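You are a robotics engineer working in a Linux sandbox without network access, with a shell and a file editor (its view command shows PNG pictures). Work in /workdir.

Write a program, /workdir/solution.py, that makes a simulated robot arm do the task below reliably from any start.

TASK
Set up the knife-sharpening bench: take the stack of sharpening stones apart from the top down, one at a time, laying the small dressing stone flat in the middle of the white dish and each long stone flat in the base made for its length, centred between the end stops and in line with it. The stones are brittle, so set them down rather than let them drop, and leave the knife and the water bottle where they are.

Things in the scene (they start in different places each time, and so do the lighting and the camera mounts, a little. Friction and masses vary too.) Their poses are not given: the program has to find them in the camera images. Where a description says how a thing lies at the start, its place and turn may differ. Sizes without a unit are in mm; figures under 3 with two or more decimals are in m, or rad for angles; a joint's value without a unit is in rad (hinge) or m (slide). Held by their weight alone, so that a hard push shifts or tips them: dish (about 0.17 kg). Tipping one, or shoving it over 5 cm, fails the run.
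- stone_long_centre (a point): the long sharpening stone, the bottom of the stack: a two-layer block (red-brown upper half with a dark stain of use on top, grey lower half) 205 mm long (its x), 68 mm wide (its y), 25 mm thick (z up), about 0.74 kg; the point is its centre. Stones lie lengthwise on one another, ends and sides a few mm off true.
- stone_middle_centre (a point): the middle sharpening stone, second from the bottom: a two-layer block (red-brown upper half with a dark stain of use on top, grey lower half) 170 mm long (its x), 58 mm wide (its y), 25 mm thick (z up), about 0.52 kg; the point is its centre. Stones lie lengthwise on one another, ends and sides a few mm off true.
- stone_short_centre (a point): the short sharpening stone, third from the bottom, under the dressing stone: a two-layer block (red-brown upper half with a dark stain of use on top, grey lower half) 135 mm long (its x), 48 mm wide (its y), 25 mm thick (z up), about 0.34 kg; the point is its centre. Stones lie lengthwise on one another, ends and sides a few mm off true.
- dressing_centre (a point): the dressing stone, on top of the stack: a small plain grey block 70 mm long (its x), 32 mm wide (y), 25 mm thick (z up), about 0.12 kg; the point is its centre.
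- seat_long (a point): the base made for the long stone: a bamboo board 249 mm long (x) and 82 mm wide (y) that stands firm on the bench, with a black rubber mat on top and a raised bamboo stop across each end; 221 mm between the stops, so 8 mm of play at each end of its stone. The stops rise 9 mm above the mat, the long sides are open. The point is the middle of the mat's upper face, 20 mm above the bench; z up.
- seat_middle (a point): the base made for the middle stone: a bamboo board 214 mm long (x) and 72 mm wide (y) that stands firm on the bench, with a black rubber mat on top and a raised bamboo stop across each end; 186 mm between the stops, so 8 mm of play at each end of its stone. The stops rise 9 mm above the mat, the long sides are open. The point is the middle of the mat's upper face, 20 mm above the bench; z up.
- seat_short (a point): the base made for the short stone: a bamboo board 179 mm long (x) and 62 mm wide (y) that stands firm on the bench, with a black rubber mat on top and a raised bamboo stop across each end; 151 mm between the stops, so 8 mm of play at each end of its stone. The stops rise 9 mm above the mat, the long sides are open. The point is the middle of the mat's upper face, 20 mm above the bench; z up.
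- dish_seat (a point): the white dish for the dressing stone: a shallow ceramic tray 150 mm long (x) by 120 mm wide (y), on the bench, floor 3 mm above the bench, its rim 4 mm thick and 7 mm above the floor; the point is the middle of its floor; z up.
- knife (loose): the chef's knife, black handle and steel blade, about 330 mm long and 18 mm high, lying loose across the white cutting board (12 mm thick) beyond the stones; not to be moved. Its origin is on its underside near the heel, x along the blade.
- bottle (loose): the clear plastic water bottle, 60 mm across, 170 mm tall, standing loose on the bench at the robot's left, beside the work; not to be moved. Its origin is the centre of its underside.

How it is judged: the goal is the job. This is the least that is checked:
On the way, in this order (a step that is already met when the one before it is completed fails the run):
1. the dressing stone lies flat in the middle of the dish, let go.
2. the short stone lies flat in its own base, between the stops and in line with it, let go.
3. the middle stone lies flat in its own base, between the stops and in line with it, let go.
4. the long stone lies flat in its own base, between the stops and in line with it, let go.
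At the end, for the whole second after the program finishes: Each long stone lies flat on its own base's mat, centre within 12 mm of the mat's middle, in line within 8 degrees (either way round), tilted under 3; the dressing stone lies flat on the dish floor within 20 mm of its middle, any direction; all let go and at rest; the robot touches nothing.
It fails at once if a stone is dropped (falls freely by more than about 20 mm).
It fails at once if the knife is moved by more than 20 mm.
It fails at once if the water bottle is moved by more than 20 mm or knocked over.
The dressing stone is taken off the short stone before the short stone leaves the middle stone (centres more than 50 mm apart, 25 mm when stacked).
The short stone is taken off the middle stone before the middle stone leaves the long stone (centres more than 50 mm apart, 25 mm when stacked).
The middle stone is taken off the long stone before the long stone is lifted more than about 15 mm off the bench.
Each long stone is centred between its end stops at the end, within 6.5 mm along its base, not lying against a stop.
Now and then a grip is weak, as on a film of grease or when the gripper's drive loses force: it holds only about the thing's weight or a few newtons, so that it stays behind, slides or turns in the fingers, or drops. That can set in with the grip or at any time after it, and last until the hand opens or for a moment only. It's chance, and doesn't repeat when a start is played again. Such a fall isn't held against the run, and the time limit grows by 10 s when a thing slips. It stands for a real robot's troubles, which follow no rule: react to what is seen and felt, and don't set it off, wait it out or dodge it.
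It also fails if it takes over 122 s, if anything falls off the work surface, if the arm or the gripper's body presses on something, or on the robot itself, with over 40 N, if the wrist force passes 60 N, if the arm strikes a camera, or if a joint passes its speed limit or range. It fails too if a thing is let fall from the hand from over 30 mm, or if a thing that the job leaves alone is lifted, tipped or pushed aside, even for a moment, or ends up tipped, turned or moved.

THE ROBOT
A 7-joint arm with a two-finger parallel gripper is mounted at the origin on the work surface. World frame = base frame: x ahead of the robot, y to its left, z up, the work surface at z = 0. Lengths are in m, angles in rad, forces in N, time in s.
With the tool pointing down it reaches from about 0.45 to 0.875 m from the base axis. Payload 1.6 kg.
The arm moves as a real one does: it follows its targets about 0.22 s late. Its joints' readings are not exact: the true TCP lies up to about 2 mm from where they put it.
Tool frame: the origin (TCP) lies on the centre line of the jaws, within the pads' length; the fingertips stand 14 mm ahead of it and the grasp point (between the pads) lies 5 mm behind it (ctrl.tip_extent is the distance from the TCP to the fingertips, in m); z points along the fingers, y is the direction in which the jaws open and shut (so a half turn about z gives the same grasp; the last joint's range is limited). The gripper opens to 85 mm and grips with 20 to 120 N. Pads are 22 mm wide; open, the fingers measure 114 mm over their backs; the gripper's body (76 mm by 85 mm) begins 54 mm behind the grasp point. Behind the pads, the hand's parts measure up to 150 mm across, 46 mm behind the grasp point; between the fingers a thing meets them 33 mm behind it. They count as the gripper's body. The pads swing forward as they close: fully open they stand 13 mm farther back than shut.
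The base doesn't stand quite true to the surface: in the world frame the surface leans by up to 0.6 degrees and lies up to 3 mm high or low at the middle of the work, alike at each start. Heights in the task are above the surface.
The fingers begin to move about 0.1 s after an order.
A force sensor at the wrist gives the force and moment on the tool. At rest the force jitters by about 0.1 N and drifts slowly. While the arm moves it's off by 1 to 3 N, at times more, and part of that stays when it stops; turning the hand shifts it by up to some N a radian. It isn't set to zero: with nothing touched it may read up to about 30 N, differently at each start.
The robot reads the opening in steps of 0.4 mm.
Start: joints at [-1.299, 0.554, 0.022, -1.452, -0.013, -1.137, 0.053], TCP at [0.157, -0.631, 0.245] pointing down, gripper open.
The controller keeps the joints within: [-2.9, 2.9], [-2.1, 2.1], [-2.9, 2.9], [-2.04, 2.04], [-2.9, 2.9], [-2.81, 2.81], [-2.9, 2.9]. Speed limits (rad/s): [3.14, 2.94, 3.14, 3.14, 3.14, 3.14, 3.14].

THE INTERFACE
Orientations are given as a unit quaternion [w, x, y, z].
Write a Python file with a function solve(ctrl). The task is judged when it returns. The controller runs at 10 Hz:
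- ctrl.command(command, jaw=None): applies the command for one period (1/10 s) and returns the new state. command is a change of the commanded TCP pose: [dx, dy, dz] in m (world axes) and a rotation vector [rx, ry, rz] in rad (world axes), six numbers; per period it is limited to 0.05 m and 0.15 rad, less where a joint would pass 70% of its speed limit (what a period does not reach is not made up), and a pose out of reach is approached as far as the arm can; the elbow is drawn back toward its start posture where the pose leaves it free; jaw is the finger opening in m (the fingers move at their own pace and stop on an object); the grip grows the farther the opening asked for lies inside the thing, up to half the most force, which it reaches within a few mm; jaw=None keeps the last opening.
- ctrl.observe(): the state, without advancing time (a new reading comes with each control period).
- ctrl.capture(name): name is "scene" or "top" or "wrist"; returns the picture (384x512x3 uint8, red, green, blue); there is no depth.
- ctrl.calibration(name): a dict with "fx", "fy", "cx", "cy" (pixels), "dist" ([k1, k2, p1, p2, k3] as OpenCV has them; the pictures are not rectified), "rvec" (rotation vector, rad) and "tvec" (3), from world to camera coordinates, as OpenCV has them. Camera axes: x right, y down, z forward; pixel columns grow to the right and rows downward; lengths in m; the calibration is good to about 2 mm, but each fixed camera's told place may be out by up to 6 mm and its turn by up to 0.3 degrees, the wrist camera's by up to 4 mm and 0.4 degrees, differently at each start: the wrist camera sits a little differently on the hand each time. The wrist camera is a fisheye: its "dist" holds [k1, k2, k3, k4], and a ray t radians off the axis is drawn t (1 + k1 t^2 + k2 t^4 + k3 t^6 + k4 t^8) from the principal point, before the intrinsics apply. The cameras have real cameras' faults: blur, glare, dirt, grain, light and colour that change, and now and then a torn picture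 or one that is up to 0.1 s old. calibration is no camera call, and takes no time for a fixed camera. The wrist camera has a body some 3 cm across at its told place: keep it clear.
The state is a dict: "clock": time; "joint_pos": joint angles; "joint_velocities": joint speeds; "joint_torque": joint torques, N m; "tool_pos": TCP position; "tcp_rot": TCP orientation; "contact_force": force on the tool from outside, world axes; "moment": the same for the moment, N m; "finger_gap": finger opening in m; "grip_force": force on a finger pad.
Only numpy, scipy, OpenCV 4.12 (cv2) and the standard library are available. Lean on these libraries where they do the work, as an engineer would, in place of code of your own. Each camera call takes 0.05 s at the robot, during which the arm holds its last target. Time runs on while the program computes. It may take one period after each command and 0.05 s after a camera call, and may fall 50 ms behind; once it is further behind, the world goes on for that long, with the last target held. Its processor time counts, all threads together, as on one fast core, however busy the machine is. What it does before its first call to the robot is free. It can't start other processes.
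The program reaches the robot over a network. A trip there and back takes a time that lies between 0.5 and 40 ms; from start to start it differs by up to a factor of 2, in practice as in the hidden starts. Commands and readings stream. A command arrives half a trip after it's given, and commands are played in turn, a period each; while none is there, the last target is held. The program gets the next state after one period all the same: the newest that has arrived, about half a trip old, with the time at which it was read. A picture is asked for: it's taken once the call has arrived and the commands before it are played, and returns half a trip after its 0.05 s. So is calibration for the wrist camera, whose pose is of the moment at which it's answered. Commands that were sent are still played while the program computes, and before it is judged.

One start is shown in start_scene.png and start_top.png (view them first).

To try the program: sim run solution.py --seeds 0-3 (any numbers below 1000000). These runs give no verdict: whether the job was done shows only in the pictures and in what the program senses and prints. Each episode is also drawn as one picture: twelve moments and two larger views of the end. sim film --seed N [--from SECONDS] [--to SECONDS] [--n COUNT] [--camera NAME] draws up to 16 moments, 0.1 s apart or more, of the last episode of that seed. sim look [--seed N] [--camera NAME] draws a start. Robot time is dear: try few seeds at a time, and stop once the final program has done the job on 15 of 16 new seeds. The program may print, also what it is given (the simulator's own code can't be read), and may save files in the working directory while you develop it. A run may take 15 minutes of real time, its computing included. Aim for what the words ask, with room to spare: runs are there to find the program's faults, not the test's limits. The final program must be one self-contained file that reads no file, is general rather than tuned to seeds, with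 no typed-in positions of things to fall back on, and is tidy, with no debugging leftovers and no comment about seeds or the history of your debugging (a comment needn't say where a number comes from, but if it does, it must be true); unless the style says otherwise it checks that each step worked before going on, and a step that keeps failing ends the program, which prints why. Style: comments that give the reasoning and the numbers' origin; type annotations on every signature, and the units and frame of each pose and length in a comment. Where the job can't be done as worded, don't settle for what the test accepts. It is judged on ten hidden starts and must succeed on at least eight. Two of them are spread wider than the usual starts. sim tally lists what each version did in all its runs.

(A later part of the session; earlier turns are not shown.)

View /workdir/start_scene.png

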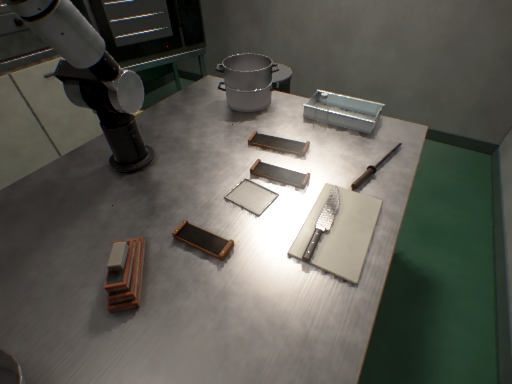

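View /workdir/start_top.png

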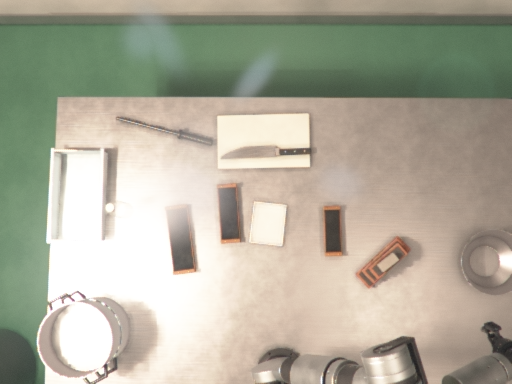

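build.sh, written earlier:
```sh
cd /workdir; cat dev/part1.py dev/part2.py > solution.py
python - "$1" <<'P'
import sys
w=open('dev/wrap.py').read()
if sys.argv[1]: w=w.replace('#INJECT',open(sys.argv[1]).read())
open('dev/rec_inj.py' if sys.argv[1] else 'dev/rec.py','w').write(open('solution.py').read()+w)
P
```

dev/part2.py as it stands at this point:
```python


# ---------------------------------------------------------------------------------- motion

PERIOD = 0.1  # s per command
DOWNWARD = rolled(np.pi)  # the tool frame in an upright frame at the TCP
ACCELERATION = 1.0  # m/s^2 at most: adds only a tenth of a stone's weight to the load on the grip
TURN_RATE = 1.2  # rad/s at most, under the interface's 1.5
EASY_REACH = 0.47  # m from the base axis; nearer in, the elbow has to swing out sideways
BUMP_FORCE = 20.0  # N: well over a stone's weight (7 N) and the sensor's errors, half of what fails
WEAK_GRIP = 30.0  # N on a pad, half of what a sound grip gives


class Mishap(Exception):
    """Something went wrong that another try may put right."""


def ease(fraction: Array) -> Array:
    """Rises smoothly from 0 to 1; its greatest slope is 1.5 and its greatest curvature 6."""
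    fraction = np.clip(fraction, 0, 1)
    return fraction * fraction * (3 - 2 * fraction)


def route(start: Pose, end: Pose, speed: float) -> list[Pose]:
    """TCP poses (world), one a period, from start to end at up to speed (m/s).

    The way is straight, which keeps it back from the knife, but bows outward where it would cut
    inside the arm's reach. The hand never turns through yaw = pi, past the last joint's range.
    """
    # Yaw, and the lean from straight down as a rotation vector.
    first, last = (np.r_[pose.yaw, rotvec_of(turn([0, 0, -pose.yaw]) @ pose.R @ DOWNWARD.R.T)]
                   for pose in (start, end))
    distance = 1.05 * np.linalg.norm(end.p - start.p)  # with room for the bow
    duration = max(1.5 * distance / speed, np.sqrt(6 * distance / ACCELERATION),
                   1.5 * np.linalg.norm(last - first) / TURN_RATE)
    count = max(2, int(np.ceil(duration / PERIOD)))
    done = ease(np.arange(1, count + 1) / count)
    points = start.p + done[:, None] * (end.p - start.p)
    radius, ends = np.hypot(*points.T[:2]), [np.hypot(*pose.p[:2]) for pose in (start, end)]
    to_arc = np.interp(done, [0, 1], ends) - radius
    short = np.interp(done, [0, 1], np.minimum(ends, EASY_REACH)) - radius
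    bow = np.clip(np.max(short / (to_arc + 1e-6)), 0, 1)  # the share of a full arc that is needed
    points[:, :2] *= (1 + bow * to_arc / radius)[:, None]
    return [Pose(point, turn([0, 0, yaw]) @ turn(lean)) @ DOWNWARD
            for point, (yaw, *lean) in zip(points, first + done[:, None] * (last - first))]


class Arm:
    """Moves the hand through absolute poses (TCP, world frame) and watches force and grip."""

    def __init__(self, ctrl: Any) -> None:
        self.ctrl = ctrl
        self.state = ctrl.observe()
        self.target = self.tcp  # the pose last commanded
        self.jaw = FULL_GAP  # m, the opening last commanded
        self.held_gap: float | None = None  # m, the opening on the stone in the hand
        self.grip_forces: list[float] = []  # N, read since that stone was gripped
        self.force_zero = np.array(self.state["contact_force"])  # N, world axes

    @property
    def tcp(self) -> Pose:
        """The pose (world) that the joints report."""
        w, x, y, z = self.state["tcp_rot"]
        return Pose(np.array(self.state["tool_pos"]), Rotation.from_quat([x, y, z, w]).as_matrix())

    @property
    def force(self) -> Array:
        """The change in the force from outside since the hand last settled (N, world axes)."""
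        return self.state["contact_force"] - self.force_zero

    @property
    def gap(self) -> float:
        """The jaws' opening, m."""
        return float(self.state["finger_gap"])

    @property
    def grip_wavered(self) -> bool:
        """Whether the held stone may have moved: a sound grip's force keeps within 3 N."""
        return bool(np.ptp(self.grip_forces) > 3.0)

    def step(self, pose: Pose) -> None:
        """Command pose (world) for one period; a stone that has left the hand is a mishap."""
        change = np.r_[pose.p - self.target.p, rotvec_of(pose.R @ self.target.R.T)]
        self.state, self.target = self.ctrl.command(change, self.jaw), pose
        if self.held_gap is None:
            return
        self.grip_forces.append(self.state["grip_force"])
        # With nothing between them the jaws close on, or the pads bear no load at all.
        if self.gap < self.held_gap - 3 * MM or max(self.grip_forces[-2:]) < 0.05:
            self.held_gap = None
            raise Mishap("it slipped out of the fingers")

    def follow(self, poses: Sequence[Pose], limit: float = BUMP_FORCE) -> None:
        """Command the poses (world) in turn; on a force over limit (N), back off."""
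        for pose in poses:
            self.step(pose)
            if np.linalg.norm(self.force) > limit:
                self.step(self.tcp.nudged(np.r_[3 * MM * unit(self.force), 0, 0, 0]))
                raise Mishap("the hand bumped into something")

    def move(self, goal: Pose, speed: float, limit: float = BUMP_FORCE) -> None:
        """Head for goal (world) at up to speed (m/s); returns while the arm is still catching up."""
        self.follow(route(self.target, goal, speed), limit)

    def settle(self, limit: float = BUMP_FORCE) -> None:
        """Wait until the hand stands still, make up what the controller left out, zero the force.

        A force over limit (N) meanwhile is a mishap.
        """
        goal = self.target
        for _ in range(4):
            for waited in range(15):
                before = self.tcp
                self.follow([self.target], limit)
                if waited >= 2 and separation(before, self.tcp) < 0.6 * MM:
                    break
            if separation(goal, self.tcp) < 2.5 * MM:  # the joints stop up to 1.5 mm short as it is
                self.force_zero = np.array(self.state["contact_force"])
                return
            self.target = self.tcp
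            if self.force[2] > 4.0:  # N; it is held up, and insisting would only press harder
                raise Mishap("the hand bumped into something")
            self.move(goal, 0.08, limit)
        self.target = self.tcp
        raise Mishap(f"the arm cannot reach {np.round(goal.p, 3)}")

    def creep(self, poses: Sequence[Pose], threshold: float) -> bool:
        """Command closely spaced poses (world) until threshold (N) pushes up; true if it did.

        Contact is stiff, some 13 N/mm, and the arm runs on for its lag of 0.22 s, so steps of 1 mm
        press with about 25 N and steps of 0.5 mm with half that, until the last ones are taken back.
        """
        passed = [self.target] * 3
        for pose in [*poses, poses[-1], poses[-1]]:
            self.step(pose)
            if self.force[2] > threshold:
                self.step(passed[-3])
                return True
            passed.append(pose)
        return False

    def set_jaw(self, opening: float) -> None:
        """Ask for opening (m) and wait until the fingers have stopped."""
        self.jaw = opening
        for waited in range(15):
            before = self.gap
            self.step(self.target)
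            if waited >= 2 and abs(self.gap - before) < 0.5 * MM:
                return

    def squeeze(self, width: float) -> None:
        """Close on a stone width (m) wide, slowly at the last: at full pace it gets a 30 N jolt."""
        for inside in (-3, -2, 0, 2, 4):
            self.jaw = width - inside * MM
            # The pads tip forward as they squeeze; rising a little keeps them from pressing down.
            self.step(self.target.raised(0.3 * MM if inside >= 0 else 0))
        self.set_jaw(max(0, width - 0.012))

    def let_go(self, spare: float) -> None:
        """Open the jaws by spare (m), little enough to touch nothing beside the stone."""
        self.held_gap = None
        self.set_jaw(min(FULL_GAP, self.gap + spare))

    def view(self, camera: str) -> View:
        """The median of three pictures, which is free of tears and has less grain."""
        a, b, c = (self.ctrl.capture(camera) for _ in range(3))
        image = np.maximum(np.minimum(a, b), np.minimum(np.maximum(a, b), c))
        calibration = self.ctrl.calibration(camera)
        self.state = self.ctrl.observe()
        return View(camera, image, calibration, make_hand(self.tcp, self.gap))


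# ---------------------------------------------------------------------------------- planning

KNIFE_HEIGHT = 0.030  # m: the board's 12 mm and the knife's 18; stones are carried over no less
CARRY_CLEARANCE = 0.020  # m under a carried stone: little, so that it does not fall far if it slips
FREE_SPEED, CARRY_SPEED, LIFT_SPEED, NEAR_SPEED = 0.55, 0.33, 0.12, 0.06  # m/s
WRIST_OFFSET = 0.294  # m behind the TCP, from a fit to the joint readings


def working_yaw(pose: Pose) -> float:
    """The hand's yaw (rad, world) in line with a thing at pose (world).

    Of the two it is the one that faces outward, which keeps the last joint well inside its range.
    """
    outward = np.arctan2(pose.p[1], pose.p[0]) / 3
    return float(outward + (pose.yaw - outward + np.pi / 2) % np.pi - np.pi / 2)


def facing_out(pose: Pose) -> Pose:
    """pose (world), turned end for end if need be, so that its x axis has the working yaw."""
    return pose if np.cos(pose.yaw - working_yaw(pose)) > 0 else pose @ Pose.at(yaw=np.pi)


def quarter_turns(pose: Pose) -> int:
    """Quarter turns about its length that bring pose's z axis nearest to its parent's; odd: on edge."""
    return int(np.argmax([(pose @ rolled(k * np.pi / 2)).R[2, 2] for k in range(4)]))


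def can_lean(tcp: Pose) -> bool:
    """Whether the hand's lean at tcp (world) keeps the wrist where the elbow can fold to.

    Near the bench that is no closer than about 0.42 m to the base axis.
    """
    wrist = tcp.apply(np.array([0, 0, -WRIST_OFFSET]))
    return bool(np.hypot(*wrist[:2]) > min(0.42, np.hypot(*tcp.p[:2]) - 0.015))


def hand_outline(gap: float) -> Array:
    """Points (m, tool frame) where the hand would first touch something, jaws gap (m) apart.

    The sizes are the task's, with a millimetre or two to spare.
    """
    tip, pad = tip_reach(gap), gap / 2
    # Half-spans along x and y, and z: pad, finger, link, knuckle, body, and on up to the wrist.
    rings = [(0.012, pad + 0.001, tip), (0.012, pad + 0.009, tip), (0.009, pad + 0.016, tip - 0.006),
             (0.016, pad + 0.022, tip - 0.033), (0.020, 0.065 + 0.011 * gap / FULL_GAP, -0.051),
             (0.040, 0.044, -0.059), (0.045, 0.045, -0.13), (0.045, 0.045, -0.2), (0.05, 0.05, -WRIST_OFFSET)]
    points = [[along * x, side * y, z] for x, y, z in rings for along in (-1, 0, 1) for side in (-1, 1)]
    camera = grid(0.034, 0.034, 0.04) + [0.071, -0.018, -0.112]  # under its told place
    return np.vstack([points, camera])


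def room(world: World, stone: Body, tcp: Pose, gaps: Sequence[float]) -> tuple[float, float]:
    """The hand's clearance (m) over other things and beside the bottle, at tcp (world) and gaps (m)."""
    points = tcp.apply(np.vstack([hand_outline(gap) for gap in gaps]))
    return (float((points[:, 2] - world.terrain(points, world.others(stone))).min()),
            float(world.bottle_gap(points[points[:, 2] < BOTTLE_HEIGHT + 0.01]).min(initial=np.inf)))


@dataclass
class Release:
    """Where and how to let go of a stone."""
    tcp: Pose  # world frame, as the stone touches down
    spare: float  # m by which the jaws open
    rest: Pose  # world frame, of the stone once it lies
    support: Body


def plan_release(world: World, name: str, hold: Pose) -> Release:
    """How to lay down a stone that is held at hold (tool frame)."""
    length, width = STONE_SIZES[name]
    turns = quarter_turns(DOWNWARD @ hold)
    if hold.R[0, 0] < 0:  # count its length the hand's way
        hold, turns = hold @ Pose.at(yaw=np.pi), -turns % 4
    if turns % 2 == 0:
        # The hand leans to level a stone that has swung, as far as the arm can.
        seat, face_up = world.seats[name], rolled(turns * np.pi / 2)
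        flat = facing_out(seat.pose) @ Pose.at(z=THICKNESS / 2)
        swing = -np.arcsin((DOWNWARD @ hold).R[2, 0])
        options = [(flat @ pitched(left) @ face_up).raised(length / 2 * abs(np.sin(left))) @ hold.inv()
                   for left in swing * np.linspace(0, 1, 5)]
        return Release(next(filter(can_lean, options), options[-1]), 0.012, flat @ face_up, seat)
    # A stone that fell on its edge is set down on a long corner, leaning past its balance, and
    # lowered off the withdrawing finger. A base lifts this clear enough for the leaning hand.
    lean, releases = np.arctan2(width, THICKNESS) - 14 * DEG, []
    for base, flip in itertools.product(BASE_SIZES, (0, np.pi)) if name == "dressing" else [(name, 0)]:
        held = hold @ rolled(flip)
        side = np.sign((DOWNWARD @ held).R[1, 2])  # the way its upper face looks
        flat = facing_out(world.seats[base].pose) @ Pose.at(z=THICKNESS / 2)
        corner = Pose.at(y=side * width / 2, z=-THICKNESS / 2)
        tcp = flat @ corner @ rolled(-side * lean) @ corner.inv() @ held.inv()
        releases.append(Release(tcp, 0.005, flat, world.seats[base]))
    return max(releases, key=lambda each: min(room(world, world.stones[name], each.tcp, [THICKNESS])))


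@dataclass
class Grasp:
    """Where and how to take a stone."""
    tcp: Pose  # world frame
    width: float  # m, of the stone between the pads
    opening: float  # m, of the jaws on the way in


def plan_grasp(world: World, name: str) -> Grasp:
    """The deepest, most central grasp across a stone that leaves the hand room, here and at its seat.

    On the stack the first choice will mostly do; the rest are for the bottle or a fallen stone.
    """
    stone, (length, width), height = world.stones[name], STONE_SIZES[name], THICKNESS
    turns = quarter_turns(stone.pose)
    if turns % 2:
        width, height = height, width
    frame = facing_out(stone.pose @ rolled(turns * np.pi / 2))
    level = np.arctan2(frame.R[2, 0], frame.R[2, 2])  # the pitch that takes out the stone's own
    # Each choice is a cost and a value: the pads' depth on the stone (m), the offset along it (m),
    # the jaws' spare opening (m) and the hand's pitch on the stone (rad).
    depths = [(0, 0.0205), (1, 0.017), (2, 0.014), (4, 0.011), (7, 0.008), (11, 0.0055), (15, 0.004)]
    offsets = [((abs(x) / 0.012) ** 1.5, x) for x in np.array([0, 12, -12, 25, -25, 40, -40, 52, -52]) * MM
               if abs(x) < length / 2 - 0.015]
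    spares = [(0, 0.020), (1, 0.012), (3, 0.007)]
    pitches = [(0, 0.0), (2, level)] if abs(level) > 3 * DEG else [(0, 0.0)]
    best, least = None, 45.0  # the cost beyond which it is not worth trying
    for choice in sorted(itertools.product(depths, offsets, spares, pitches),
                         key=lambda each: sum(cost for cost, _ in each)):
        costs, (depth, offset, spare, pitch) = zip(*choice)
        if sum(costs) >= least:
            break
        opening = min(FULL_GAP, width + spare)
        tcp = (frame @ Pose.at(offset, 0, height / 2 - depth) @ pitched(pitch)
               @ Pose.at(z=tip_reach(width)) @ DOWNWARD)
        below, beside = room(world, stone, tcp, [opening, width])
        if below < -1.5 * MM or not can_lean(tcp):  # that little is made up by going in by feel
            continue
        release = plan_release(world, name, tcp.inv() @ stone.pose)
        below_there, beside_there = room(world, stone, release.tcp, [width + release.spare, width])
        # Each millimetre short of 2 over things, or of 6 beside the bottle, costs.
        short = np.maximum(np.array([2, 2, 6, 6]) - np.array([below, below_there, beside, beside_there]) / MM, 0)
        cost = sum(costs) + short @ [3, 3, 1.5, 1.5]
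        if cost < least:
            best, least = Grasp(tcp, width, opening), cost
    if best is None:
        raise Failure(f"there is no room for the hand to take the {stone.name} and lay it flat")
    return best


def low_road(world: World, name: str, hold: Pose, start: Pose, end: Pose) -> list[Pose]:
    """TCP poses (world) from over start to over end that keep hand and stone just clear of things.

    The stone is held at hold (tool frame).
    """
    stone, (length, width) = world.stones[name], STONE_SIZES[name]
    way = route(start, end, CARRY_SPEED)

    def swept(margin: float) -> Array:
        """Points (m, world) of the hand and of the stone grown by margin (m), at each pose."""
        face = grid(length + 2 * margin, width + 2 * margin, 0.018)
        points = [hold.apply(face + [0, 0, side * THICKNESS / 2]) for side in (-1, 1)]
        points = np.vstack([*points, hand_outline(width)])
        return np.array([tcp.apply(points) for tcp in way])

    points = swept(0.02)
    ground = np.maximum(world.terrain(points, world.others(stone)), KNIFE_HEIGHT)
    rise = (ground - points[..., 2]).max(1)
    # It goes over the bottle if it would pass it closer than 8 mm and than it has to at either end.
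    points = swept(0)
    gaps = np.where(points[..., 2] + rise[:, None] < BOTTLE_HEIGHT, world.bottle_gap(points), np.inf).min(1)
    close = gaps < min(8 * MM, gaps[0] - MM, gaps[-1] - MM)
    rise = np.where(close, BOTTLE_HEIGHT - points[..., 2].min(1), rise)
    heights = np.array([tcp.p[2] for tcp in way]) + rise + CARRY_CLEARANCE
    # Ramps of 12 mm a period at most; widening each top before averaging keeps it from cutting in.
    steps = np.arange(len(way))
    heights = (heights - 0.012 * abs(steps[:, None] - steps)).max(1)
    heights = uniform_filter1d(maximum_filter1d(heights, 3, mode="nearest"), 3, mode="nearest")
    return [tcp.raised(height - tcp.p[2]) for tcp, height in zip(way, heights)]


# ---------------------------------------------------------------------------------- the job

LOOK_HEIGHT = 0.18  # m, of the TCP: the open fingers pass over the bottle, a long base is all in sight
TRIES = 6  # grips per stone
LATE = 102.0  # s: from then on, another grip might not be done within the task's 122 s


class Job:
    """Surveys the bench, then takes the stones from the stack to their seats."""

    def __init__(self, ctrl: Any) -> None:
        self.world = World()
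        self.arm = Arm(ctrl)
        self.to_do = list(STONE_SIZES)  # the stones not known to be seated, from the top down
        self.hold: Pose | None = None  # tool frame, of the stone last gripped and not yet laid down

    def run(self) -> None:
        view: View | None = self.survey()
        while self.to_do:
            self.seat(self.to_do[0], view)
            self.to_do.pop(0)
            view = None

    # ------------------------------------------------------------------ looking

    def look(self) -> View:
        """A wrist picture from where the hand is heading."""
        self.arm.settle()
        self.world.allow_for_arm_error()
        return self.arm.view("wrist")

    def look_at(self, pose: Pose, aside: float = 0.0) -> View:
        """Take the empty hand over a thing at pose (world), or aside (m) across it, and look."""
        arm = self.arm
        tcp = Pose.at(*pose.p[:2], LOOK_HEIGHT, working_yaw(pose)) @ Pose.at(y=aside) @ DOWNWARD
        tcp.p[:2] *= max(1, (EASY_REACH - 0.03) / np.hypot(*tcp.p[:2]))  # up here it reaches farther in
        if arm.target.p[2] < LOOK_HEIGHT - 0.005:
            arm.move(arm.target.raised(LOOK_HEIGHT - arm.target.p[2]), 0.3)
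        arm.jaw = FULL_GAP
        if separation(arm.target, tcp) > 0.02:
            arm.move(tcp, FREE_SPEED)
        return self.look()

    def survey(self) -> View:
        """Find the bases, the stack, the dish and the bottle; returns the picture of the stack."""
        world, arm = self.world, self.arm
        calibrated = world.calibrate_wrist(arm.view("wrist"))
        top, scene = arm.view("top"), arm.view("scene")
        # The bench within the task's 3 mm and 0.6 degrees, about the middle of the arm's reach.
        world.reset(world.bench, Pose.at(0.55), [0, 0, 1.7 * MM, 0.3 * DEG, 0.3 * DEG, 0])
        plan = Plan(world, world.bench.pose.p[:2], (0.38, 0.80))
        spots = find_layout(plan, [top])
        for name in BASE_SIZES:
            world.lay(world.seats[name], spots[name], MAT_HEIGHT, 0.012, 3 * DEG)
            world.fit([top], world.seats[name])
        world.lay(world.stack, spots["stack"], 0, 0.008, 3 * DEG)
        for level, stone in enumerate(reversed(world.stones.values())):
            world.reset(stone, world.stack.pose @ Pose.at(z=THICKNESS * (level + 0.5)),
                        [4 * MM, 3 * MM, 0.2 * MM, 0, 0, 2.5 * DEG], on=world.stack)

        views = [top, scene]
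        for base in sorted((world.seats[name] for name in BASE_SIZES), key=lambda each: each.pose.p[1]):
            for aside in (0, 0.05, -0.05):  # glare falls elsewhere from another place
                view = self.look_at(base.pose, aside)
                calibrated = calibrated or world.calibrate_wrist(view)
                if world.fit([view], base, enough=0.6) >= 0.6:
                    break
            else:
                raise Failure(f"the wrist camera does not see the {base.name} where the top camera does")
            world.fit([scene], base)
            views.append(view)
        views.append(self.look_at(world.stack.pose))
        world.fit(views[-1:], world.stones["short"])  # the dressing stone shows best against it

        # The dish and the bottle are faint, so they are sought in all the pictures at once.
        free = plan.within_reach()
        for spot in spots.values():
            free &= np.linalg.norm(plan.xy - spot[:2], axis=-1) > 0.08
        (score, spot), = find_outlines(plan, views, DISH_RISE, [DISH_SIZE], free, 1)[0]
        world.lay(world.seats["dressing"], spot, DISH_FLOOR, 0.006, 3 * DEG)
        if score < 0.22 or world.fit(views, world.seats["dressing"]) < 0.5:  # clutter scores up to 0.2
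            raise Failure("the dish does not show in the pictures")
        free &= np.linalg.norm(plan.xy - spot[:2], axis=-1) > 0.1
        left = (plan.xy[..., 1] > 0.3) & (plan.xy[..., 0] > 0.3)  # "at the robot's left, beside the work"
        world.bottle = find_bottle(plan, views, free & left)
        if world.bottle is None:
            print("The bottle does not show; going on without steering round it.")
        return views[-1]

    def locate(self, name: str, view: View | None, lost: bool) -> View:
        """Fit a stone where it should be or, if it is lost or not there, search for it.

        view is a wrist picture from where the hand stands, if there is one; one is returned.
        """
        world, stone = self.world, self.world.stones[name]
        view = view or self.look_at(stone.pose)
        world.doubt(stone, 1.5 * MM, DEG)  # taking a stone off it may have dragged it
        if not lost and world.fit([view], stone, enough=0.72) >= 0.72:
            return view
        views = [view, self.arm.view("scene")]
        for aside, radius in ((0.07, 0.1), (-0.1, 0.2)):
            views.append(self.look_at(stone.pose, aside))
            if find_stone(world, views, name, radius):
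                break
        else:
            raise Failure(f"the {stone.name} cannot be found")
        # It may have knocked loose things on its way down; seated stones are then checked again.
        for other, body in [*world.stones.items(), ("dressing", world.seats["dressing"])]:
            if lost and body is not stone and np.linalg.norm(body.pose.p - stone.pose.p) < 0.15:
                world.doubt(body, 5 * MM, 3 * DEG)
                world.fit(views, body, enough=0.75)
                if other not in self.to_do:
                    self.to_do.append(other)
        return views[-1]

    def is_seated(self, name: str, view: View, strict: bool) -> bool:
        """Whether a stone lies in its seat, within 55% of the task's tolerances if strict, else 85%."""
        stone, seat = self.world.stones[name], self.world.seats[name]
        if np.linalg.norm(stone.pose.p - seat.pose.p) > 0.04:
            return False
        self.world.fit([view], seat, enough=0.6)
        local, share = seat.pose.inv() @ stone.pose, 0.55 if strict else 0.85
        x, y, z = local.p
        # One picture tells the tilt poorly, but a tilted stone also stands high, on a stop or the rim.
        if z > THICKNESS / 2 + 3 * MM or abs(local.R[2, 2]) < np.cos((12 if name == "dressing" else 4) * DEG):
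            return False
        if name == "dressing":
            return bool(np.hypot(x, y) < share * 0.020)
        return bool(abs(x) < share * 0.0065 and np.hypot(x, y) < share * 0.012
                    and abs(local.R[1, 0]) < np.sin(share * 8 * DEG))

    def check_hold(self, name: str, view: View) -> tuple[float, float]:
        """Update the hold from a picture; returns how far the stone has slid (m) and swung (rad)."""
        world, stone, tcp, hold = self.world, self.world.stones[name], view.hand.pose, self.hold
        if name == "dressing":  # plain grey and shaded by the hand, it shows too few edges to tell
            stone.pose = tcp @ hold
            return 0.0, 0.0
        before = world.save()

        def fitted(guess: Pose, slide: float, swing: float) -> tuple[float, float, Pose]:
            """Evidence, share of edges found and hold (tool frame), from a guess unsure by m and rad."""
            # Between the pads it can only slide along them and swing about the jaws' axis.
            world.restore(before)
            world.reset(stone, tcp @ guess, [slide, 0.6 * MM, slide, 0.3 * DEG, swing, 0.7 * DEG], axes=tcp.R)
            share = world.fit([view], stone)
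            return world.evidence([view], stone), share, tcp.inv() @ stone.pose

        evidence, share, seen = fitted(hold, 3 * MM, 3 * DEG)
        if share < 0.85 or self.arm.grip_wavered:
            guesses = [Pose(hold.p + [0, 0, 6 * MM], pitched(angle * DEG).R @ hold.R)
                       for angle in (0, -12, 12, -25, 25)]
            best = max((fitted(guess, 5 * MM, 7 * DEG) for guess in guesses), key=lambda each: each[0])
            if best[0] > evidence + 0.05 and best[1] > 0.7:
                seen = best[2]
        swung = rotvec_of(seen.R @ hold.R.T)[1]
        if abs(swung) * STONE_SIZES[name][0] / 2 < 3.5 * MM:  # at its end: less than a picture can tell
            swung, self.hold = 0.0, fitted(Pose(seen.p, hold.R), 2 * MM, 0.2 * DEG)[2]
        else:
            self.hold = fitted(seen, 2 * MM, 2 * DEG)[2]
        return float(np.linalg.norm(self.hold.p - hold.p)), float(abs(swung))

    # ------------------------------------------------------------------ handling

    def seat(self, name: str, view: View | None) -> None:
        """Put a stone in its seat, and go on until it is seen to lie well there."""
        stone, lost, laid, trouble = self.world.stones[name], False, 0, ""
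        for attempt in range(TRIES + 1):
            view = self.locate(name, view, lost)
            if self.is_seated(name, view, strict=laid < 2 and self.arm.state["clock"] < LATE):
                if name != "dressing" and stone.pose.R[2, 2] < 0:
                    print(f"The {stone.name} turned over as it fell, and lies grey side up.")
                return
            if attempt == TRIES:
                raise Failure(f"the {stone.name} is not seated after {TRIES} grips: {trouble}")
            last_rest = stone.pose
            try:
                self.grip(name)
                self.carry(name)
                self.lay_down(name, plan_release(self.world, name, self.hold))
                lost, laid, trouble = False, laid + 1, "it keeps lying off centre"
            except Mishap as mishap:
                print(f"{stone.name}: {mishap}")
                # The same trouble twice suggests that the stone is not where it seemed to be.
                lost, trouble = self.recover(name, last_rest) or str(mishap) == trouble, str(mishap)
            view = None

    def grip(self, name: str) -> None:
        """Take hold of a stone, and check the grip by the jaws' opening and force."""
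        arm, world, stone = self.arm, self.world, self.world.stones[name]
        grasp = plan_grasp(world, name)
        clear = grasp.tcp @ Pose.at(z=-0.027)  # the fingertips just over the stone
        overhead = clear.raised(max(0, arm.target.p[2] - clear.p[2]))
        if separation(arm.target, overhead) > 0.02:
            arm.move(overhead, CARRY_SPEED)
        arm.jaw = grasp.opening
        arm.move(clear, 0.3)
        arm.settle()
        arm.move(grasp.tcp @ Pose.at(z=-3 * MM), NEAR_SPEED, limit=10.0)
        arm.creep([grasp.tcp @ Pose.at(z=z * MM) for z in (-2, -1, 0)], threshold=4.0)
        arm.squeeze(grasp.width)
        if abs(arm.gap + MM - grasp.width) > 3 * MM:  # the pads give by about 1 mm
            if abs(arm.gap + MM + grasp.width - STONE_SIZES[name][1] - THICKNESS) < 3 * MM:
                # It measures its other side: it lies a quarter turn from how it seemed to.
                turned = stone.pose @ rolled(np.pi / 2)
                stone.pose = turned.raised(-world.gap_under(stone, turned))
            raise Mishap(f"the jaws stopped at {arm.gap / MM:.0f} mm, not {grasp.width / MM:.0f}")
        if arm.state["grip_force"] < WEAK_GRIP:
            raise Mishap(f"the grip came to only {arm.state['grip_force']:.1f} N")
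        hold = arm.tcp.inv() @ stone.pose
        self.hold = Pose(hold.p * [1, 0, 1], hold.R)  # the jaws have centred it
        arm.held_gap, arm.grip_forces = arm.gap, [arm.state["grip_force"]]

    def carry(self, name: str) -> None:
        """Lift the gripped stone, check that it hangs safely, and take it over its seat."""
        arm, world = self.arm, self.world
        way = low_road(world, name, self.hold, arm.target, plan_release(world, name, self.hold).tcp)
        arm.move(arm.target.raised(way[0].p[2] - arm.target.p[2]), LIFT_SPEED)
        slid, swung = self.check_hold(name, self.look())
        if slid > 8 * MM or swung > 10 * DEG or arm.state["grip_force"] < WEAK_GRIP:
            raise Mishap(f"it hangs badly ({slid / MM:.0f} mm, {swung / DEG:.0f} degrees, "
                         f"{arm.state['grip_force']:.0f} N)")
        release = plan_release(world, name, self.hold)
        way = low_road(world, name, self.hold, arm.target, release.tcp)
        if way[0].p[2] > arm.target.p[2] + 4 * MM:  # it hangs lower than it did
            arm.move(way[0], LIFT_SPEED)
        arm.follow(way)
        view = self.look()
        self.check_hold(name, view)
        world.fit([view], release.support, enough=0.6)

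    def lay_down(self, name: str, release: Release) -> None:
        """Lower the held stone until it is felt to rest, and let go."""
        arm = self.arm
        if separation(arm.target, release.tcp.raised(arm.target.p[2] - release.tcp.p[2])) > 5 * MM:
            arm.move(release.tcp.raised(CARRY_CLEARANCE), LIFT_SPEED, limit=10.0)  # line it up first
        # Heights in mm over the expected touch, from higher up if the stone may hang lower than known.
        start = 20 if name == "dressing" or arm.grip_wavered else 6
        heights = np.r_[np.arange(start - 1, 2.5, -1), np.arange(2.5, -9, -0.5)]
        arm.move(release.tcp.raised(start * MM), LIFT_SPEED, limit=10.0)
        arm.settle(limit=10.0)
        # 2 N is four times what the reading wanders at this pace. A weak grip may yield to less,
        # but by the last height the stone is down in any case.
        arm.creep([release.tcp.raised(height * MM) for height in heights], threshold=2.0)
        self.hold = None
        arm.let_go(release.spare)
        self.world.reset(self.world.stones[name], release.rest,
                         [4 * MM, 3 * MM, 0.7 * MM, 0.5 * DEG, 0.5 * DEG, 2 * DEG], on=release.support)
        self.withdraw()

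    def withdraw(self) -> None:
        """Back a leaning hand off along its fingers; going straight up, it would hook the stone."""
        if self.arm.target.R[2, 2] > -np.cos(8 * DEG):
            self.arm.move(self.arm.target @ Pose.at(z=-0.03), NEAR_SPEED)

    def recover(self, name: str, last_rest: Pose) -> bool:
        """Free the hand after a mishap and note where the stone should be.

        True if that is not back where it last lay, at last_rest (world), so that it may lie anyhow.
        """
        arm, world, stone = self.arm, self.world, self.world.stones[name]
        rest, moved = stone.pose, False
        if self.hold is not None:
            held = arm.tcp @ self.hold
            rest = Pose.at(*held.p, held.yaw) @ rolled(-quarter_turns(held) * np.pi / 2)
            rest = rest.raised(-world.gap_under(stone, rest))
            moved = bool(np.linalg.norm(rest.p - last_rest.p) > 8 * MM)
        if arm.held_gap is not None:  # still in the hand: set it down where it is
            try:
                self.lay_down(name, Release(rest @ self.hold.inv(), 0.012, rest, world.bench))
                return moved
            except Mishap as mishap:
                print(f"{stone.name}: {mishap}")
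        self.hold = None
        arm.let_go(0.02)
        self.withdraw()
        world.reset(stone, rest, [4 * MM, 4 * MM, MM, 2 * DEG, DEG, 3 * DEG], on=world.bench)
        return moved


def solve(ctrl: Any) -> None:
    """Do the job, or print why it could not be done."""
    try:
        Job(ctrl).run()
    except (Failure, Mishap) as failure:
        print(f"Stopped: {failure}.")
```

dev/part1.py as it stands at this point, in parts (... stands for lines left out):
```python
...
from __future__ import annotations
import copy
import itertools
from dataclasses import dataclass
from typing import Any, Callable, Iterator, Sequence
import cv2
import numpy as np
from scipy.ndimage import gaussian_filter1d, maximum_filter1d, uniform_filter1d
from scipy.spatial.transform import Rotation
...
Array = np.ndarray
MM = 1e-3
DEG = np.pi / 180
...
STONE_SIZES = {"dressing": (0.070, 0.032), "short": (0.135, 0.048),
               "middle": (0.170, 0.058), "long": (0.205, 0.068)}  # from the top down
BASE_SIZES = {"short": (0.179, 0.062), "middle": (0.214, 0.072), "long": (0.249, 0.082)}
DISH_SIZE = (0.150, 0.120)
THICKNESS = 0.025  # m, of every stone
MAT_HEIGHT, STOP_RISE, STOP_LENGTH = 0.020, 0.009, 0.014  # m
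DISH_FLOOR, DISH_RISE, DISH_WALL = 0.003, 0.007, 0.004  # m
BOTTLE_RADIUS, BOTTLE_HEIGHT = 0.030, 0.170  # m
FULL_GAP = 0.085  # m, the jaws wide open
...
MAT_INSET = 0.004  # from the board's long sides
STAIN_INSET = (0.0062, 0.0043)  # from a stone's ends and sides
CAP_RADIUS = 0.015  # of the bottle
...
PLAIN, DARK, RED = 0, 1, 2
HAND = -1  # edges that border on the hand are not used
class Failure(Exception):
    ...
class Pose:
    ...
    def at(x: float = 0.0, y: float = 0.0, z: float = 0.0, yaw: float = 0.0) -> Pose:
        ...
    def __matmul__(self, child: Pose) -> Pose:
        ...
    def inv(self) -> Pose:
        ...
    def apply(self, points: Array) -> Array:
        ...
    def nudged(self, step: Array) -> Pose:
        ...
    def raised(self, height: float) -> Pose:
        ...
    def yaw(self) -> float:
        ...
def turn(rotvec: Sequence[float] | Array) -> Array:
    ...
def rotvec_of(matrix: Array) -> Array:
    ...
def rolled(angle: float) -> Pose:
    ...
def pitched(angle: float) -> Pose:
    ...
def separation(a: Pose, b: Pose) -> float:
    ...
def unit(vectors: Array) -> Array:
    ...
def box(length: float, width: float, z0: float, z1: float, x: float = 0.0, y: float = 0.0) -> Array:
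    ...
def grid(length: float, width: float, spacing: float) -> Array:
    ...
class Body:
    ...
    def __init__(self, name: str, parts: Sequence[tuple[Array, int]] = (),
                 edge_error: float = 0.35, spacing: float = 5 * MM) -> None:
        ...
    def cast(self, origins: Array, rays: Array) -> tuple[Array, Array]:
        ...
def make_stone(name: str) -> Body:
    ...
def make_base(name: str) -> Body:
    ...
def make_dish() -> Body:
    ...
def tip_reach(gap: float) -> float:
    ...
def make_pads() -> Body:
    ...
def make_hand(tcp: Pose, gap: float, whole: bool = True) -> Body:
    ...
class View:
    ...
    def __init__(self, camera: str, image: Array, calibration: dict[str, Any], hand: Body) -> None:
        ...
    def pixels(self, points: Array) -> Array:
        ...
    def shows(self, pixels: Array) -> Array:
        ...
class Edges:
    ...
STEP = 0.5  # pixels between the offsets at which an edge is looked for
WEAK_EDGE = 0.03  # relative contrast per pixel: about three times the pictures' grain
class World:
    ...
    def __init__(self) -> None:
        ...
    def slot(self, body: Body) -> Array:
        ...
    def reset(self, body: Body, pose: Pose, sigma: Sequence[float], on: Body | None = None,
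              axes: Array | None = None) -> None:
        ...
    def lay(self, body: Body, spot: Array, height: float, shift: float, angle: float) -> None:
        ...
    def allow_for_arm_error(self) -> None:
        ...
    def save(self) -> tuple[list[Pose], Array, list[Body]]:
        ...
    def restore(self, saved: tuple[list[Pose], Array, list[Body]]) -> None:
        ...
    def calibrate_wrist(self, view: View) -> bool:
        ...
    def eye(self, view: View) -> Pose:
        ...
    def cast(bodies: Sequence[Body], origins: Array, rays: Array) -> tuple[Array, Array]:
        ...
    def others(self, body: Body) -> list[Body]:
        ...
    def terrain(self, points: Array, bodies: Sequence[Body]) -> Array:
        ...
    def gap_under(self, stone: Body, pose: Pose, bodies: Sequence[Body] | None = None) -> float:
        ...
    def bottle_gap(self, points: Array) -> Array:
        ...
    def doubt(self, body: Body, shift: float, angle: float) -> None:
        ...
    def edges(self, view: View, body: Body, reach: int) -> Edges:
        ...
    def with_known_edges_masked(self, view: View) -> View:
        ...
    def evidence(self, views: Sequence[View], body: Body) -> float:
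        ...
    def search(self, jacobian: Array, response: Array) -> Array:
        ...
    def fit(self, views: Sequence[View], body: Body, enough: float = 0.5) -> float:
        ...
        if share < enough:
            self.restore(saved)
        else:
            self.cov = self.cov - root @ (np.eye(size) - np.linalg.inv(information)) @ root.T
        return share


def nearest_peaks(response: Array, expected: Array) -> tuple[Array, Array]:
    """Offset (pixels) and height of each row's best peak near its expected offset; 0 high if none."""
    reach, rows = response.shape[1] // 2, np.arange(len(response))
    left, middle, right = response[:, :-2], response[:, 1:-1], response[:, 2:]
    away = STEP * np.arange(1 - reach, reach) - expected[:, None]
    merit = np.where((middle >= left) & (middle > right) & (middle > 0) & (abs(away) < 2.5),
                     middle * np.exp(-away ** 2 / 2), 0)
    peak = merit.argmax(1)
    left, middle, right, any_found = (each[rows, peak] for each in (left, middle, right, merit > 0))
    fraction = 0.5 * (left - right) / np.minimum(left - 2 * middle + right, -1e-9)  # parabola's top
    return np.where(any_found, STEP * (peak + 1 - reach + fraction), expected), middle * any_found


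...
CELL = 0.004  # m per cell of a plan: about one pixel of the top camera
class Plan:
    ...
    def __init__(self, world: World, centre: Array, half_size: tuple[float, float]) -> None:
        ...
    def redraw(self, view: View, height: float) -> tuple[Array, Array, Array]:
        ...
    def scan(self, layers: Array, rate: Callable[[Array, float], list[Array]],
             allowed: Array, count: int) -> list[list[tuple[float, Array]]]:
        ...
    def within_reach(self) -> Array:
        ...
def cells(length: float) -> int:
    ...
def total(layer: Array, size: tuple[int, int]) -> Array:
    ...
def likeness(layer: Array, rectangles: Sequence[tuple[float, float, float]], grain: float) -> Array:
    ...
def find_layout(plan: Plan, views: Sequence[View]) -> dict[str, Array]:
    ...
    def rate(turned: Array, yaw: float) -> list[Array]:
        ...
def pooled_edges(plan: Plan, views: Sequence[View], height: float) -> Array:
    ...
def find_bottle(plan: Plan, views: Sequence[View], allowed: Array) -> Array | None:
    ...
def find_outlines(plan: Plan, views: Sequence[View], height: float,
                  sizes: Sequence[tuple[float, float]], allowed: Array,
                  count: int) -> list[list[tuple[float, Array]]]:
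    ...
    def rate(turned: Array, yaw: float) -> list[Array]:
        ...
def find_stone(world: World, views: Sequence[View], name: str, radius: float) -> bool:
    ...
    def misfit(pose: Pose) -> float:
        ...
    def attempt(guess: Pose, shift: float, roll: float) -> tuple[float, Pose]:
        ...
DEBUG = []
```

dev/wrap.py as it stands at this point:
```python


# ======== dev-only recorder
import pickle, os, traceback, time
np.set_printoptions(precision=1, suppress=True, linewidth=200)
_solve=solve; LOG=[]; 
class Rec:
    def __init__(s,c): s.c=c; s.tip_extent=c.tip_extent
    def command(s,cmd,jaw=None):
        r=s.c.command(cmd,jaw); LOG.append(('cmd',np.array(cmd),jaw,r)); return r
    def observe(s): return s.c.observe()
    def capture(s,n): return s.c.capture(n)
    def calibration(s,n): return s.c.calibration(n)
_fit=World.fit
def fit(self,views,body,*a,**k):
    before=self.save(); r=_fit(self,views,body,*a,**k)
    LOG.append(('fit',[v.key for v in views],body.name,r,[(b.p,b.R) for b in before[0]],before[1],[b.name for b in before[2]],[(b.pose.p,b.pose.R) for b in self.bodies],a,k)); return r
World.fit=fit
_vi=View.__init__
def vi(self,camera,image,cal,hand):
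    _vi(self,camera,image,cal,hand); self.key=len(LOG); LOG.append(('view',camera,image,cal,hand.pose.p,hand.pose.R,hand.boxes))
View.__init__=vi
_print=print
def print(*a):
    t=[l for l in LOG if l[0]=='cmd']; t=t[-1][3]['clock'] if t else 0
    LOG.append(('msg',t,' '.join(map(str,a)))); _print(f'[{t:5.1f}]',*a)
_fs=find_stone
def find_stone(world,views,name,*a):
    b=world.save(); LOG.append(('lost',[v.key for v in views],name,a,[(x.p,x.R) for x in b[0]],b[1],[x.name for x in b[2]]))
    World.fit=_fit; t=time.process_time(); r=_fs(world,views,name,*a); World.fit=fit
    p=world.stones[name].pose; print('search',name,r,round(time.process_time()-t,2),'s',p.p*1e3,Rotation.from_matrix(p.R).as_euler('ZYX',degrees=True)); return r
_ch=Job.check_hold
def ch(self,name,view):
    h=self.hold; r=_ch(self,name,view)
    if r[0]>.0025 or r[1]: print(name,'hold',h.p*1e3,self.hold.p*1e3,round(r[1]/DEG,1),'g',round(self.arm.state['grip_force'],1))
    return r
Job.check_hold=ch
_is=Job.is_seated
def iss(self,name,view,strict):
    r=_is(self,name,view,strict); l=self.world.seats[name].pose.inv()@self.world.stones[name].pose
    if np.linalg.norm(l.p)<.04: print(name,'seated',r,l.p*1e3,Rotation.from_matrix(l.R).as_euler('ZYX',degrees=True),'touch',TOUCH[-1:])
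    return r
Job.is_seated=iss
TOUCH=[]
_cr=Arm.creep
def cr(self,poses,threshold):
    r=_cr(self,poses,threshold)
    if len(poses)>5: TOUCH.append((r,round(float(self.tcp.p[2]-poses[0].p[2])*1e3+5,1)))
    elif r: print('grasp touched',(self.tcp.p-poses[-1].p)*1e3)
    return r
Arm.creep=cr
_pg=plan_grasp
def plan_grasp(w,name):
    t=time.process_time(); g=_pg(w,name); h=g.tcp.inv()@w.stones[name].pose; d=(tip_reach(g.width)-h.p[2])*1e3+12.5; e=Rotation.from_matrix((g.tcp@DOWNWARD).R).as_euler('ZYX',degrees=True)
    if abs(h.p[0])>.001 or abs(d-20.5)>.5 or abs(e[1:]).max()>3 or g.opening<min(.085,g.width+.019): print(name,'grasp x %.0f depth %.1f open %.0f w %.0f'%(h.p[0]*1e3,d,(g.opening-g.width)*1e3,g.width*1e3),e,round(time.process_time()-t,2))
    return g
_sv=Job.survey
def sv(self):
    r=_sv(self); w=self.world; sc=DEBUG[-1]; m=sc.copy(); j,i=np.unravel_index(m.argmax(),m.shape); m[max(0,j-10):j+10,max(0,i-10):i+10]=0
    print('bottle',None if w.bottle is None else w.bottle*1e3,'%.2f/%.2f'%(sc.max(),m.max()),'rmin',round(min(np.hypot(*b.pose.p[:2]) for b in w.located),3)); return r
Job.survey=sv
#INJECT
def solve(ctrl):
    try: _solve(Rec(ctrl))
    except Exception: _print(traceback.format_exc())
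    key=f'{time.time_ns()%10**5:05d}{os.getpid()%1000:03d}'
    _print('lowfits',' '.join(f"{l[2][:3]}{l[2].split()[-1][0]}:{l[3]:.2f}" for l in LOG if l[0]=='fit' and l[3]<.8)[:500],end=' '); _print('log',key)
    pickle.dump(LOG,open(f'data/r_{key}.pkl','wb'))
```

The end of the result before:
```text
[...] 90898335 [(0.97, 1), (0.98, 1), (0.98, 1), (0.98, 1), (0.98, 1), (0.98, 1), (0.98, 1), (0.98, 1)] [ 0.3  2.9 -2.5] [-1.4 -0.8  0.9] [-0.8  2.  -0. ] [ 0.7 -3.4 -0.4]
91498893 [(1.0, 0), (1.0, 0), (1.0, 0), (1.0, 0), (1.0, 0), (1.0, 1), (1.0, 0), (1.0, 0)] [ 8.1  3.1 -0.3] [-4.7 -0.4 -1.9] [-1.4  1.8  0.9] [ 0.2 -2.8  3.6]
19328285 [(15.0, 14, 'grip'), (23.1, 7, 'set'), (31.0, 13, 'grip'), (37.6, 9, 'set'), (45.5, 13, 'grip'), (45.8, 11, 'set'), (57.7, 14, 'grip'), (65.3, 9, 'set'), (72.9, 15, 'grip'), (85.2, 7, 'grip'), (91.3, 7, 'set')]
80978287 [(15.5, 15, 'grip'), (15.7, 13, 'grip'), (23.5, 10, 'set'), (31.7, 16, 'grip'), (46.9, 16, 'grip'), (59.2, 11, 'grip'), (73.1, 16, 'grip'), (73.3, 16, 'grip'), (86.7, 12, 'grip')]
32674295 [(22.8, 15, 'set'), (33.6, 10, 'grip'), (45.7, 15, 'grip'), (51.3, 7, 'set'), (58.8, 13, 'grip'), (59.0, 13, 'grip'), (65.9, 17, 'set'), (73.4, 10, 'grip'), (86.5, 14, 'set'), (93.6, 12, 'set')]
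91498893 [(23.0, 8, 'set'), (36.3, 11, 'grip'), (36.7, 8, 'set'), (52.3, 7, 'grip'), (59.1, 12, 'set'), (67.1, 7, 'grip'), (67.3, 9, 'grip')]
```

```bash
cd /workdir; python - <<'E'
s=open('dev/part2.py').read()
def rep(a,b):
    global s
    assert s.count(a)==1,(s.count(a),a); s=s.replace(a,b)
rep('''        world.fit(views[-1:], world.stones["short"])  # the dressing stone shows best against it
''','')
rep('spots["stack"], 0, 0.008, 3 * DEG)','spots["stack"], 0, 0.006, 3.5 * DEG)')
rep('''        world.doubt(stone, 1.5 * MM, DEG)  # taking a stone off it may have dragged it
        if not lost and world.fit([view], stone, enough=0.72) >= 0.72:
            return view
''','''        if not lost and world.refit(view, stone):
            return view
''')
rep("self.gap < self.held_gap - 3 * MM","self.gap < self.held_gap - 6 * MM")
rep("spares = [(0, 0.020), (1, 0.012), (3, 0.007)]","spares = [(0, 0.030), (0.5, 0.018), (1.5, 0.012), (3, 0.007)]")
rep('''        if abs(swung) * STONE_SIZES[name][0] / 2 < 3.5 * MM:  # at its end: less than a picture can tell
''','''        # A picture places the stone's end to about 3 mm; in a steady grip, ask for clearer proof.
        if abs(swung) * STONE_SIZES[name][0] / 2 < (3.5 if self.arm.grip_wavered else 9) * MM:
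''')
rep('''@dataclass
class Release:''','''def hand_for(rest: Pose, hold: Pose, length: float) -> Pose:
    """The TCP pose (world) that puts a stone, length (m) long and held at hold (tool), at rest (world).

    If the stone has swung and the hand cannot lean far enough to level it, one end touches first.
    """
    tcp = rest @ hold.inv()
    options = [rest.nudged(np.r_[0, 0, length / 2 * abs(np.sin(left)), left * tcp.R[:, 1]]) @ hold.inv()
               for left in -np.arcsin(tcp.R[2, 0]) * np.linspace(0, 1, 5)]
    return next(filter(can_lean, options), options[-1])


@dataclass
class Release:''')
a=s.index("        # The hand leans to level"); b=s.index("    # A stone that fell on its edge")
s=s[:a]+'''        seat = world.seats[name]
        flat = facing_out(seat.pose) @ Pose.at(z=THICKNESS / 2) @ rolled(turns * np.pi / 2)
        return Release(hand_for(flat, hold, length), 0.012, flat, seat)
'''+s[b:]
rep('''    # lowered off the withdrawing finger. A base lifts this clear enough for the leaning hand.
''','''    # lowered off the withdrawing finger. A base lifts this clear enough for the leaning hand. The
    # corner goes well inside the mat, as it slides outward; the next grip centres the stone.
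''')
rep('''        flat = facing_out(world.seats[base].pose) @ Pose.at(z=THICKNESS / 2)
''','''        flat = facing_out(world.seats[base].pose) @ Pose.at(y=-side * width / 4, z=THICKNESS / 2)
''')
a=s.index("        rest, moved = stone.pose, False"); b=s.index("            except Mishap as mishap:\n                print(f\"{stone.name}: {mishap}\")\n        self.hold = None")
s=s[:a]+'''        rest, moved = stone.pose, False
        if self.hold is not None:
            held = arm.tcp @ self.hold
            rest, moved = last_rest, bool(np.linalg.norm((held.p - last_rest.p)[:2]) > 0.01)
            if moved:
                rest = Pose.at(*held.p, held.yaw) @ rolled(-quarter_turns(held) * np.pi / 2)
                rest = rest.raised(-world.gap_under(stone, rest))
        if arm.held_gap is not None:  # still in the hand: set it down where it is
            try:
                self.lay_down(name, Release(hand_for(rest, self.hold, STONE_SIZES[name][0]), 0.012, rest, world.bench))
                return moved
'''+s[b:]
open('dev/part2.py','w').write(s)
s=open('dev/part1.py').read()
rep('''

def nearest_peaks(''','''
    def refit(self, view: View, stone: Body) -> bool:
        """Fit a stone that should lie about as estimated; true if it does.

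        Lifting another off it may have dragged it. A doubtful fit is tried again from farther out.
        """
        before, fits = self.save(), []
        for shift, angle in ((1.5, 1), (5, 3), (5, 3)):  # mm and degrees
            self.doubt(stone, shift * MM, angle * DEG)
            fits.append((self.fit([view], stone), self.save()))
            if fits[-1][0] >= 0.85:
                return True
            self.restore(before)
        share, state = max(fits, key=lambda each: each[0])
        if share >= 0.72:  # fits to the wrong edges find up to two thirds
            self.restore(state)
        return share >= 0.72


def nearest_peaks(''')
open('dev/part1.py','w').write(s)
s=open('dev/wrap.py').read()
rep("-poses[0].p[2])*1e3+5,1)","-poses[-1].p[2])*1e3-8.5,1)")
rep("g.width+.019","g.width+.029")
open('dev/wrap.py','w').write(s)
E
cat > dev/inj_edge.py <<'E'
# stage: stand a stone on its edge on a base, then let the program recover
STAGE=['dressing','short']
_carry=Job.carry
def carry(self,name):
    if name not in STAGE: return _carry(self,name)
    STAGE.remove(name); arm,w=self.arm,self.world; st=w.stones[name]; W=STONE_SIZES[name][1]; opts=[]
    for b in BASE_SIZES:
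      for sg in (1,-1):
        for drop in np.arange(.004,.05,.004):
            p=facing_out(w.seats[b].pose)@Pose.at(z=W/2+.003+drop)@rolled(sg*78*DEG); t=p@self.hold.inv()
            if min(room(w,st,t,[W+.02]))>.004: opts.append((drop,len(opts),t,p)); break
    drop,_,t,p=min(opts); print('STAGE',name,drop)
    arm.move(arm.target.raised(.2-arm.target.p[2]),.2); arm.move(t.raised(.2-t.p[2]),.3); arm.move(t,.15); arm.settle()
    arm.let_go(.016); arm.move(arm.target@Pose.at(z=-.035),.06); arm.move(arm.target.raised(.2-arm.target.p[2]),.2)
    self.hold=arm.target.inv()@Pose.at(*p.p,p.yaw); raise Mishap('staged')
Job.carry=carry
E
cat > dev/inj_odd.py <<'E'
# stage: shallow pinch (short, long), off-centre grip (middle), first set-down 6 mm out (short)
_pg2=plan_grasp; DONE=set()
def plan_grasp(w,name):
    g=_pg2(w,name)
    if name not in DONE:
        DONE.add(name)
        if name=='long': g.tcp=g.tcp@Pose.at(z=-.0165)
        if name=='short': g.tcp=g.tcp@Pose.at(x=-.052,z=-.015)
        if name=='middle': g.tcp=g.tcp@Pose.at(x=.04)
    return g
_ld=Job.lay_down
def ld(self,name,r):
    if name in('dressing','middle') and name+'x' not in DONE:
        DONE.add(name+'x'); r.tcp=r.tcp@Pose.at(x=.006 if name=='middle' else .016); print('STAGE off')
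    _ld(self,name,r)
Job.lay_down=ld
E
sh dev/build.sh dev/inj_edge.py; sim run dev/rec_inj.py --seeds 102 2>&1 | cut -c1-250; sh dev/build.sh dev/inj_odd.py; sim run dev/rec_inj.py --seeds 108 2>&1 | cut -c1-250
```

```text
seed 102: ran (128.82 s, 8.88 s of it while the program computed)
  peaks (forces smoothed over 0.04 s; joint_speed as a share of its limit): {'wrist_N': 14.69, 'joint_speed': 0.29}
  printed:
    [ 12.8] bottle [538. 536.] 0.28/0.12 rmin 0.505
    [ 16.8] STAGE dressing 0.028
    [ 24.2] dressing stone: staged
    [ 29.6] search dressing True 1.01 s [ 582.  -150.8   13.9] [34.  -0.9  2. ]
    [ 44.1] dressing seated True [ 0.4  0.3 12.4] [ 0.1  0.  -0. ] touch [(True, 1.1)]
    [ 51.1] STAGE short 0.028
    [ 58.7] short stone: staged
    [ 64.2] search short False 2.0 s [549.4 -57.2  32.9] [12.3  0.   0. ]
    [ 67.7] search short True 2.95 s [548.4 -58.6  47.3] [ 11.7  -5.3 -90.9]
    [ 67.7] short seated False [-2.2 -0.8 27.2] [ -0.6  -5.4 -91.4] touch [(True, 1.1)]
    [ 67.7] short grasp x -0 depth 9.0 open 30 w 25 [11.7 -5.3 -0.9] 0.0
    [ 75.7] short hold [ 0.9 -0.  16.8] [ 6.4  0.4 23.8] 0.0 g 59.0
    [ 75.7] short stone: it hangs badly (9 mm, 0 degrees, 59 N)
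    [ 80.3] short seated False [ 1.  -1.5 27.1] [ -1.1  -8.5 -91.8] touch [(True, -0.9)]
    [ 80.3] short grasp x -0 depth 9.0 open 30 w 25 [11.1 -8.4 -1.3] 0.0
    [ 85.1] short hold [ 0.5 -0.  16.8] [ 8.7  0.9 23.7] 0.0 g 58.6
    [ 85.1] short stone: it hangs badly (11 mm, 0 degrees, 59 N)
    [ 91.8] short seated False [ 6.7 -1.5 27.5] [ -1.9  -8.4 -91.8] touch [(True, -5.8)]
    [ 91.8] short grasp x 0 depth 9.0 open 30 w 25 [10.4 -8.2 -1.3] 0.0
    [ 96.6] short hold [ 0.5 -0.  16.8] [ 8.   0.7 24.2] 0.0 g 58.7
    [ 96.6] short stone: it hangs badly (11 mm, 0 degrees, 59 N)
    [105.1] search short True 2.19 s [555.7 -56.6  47.3] [  9.6  -3.7 -88.4]
    [105.1] short seated False [ 5.3 -0.4 25.4] [ -2.7  -3.9 -88.8] touch [(True, -6.4)]
    [105.1] short grasp x 0 depth 9.0 open 30 w 25 [ 9.6 -3.7  1.6] 0.0
    [110.9] short stone: the grip came to only 28.7 N
    [112.7] short seated False [ 6.5 -0.  25.2] [ -2.5   0.2 -90.3] touch [(True, -6.4)]
    [112.7] short grasp x 0 depth 9.0 open 30 w 25 [9.8 0.3 0.2] 0.0
    [117.4] short hold [ 0.4 -0.  16.7] [-0.3  0.9 24.1] 0.0 g 58.9
    [119.5] short hold [-0.3  0.9 24.1] [-1.8  1.7 26.4] 0.0 g 59.0
    [127.2] short seated False [  0.7 -15.7  12.3] [-0.3 -0.1  0. ] touch [(True, -8.0)]
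    [127.2] Stopped: the short stone is not seated after 6 grips: it keeps lying off centre.
    lowfits disd:0.79 shob:0.78 shob:0.66 shob:0.77 shob:0.67 shob:0.79 shob:0.78 log 28828942
seed 102 drawn, picture: /workdir/pics/film_34_102.png
1 run
seed 108: ran (101.47 s, 2.91 s of it while the program computed)
  peaks (forces smoothed over 0.04 s; joint_speed as a share of its limit): {'wrist_N': 15.93, 'joint_speed': 0.55}
  printed:
    [ 11.4] bottle [538. 564.] 0.27/0.09 rmin 0.469
    [ 22.8] STAGE off
    [ 29.1] dressing seated False [16.7  0.1 12.5] [0.7 0.  0. ] touch [(True, -1.3)]
    [ 41.1] dressing seated True [ 1.   0.7 12.5] [-0.8  0.1  0. ] touch [(True, -0.3)]
    [ 57.2] short seated True [-0.7 -0.1 12.5] [ 0.1 -0.2  0. ] touch [(True, -2.4)]
    [ 68.6] STAGE off
    [ 74.0] middle seated False [ 6.9 -1.1 12.1] [ 0.1 -0.3  0. ] touch [(True, -0.3)]
    [ 79.6] middle hold [-0.9 -0.   1.3] [-0.8 -0.2  7.4] 0.0 g 76.3
    [ 85.2] middle seated True [ 0.8  0.  12.5] [ 0.2 -0.2  0. ] touch [(True, 1.3)]
    [ 99.8] long seated True [-1.2 -0.5 12.7] [ 0.3 -0.3 -0. ] touch [(True, 0.8)]
    lowfits midb:0.74 mids:0.74 mids:0.75 log 82016416
seed 108 drawn, picture: /workdir/pics/film_35_108.png
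1 run
```

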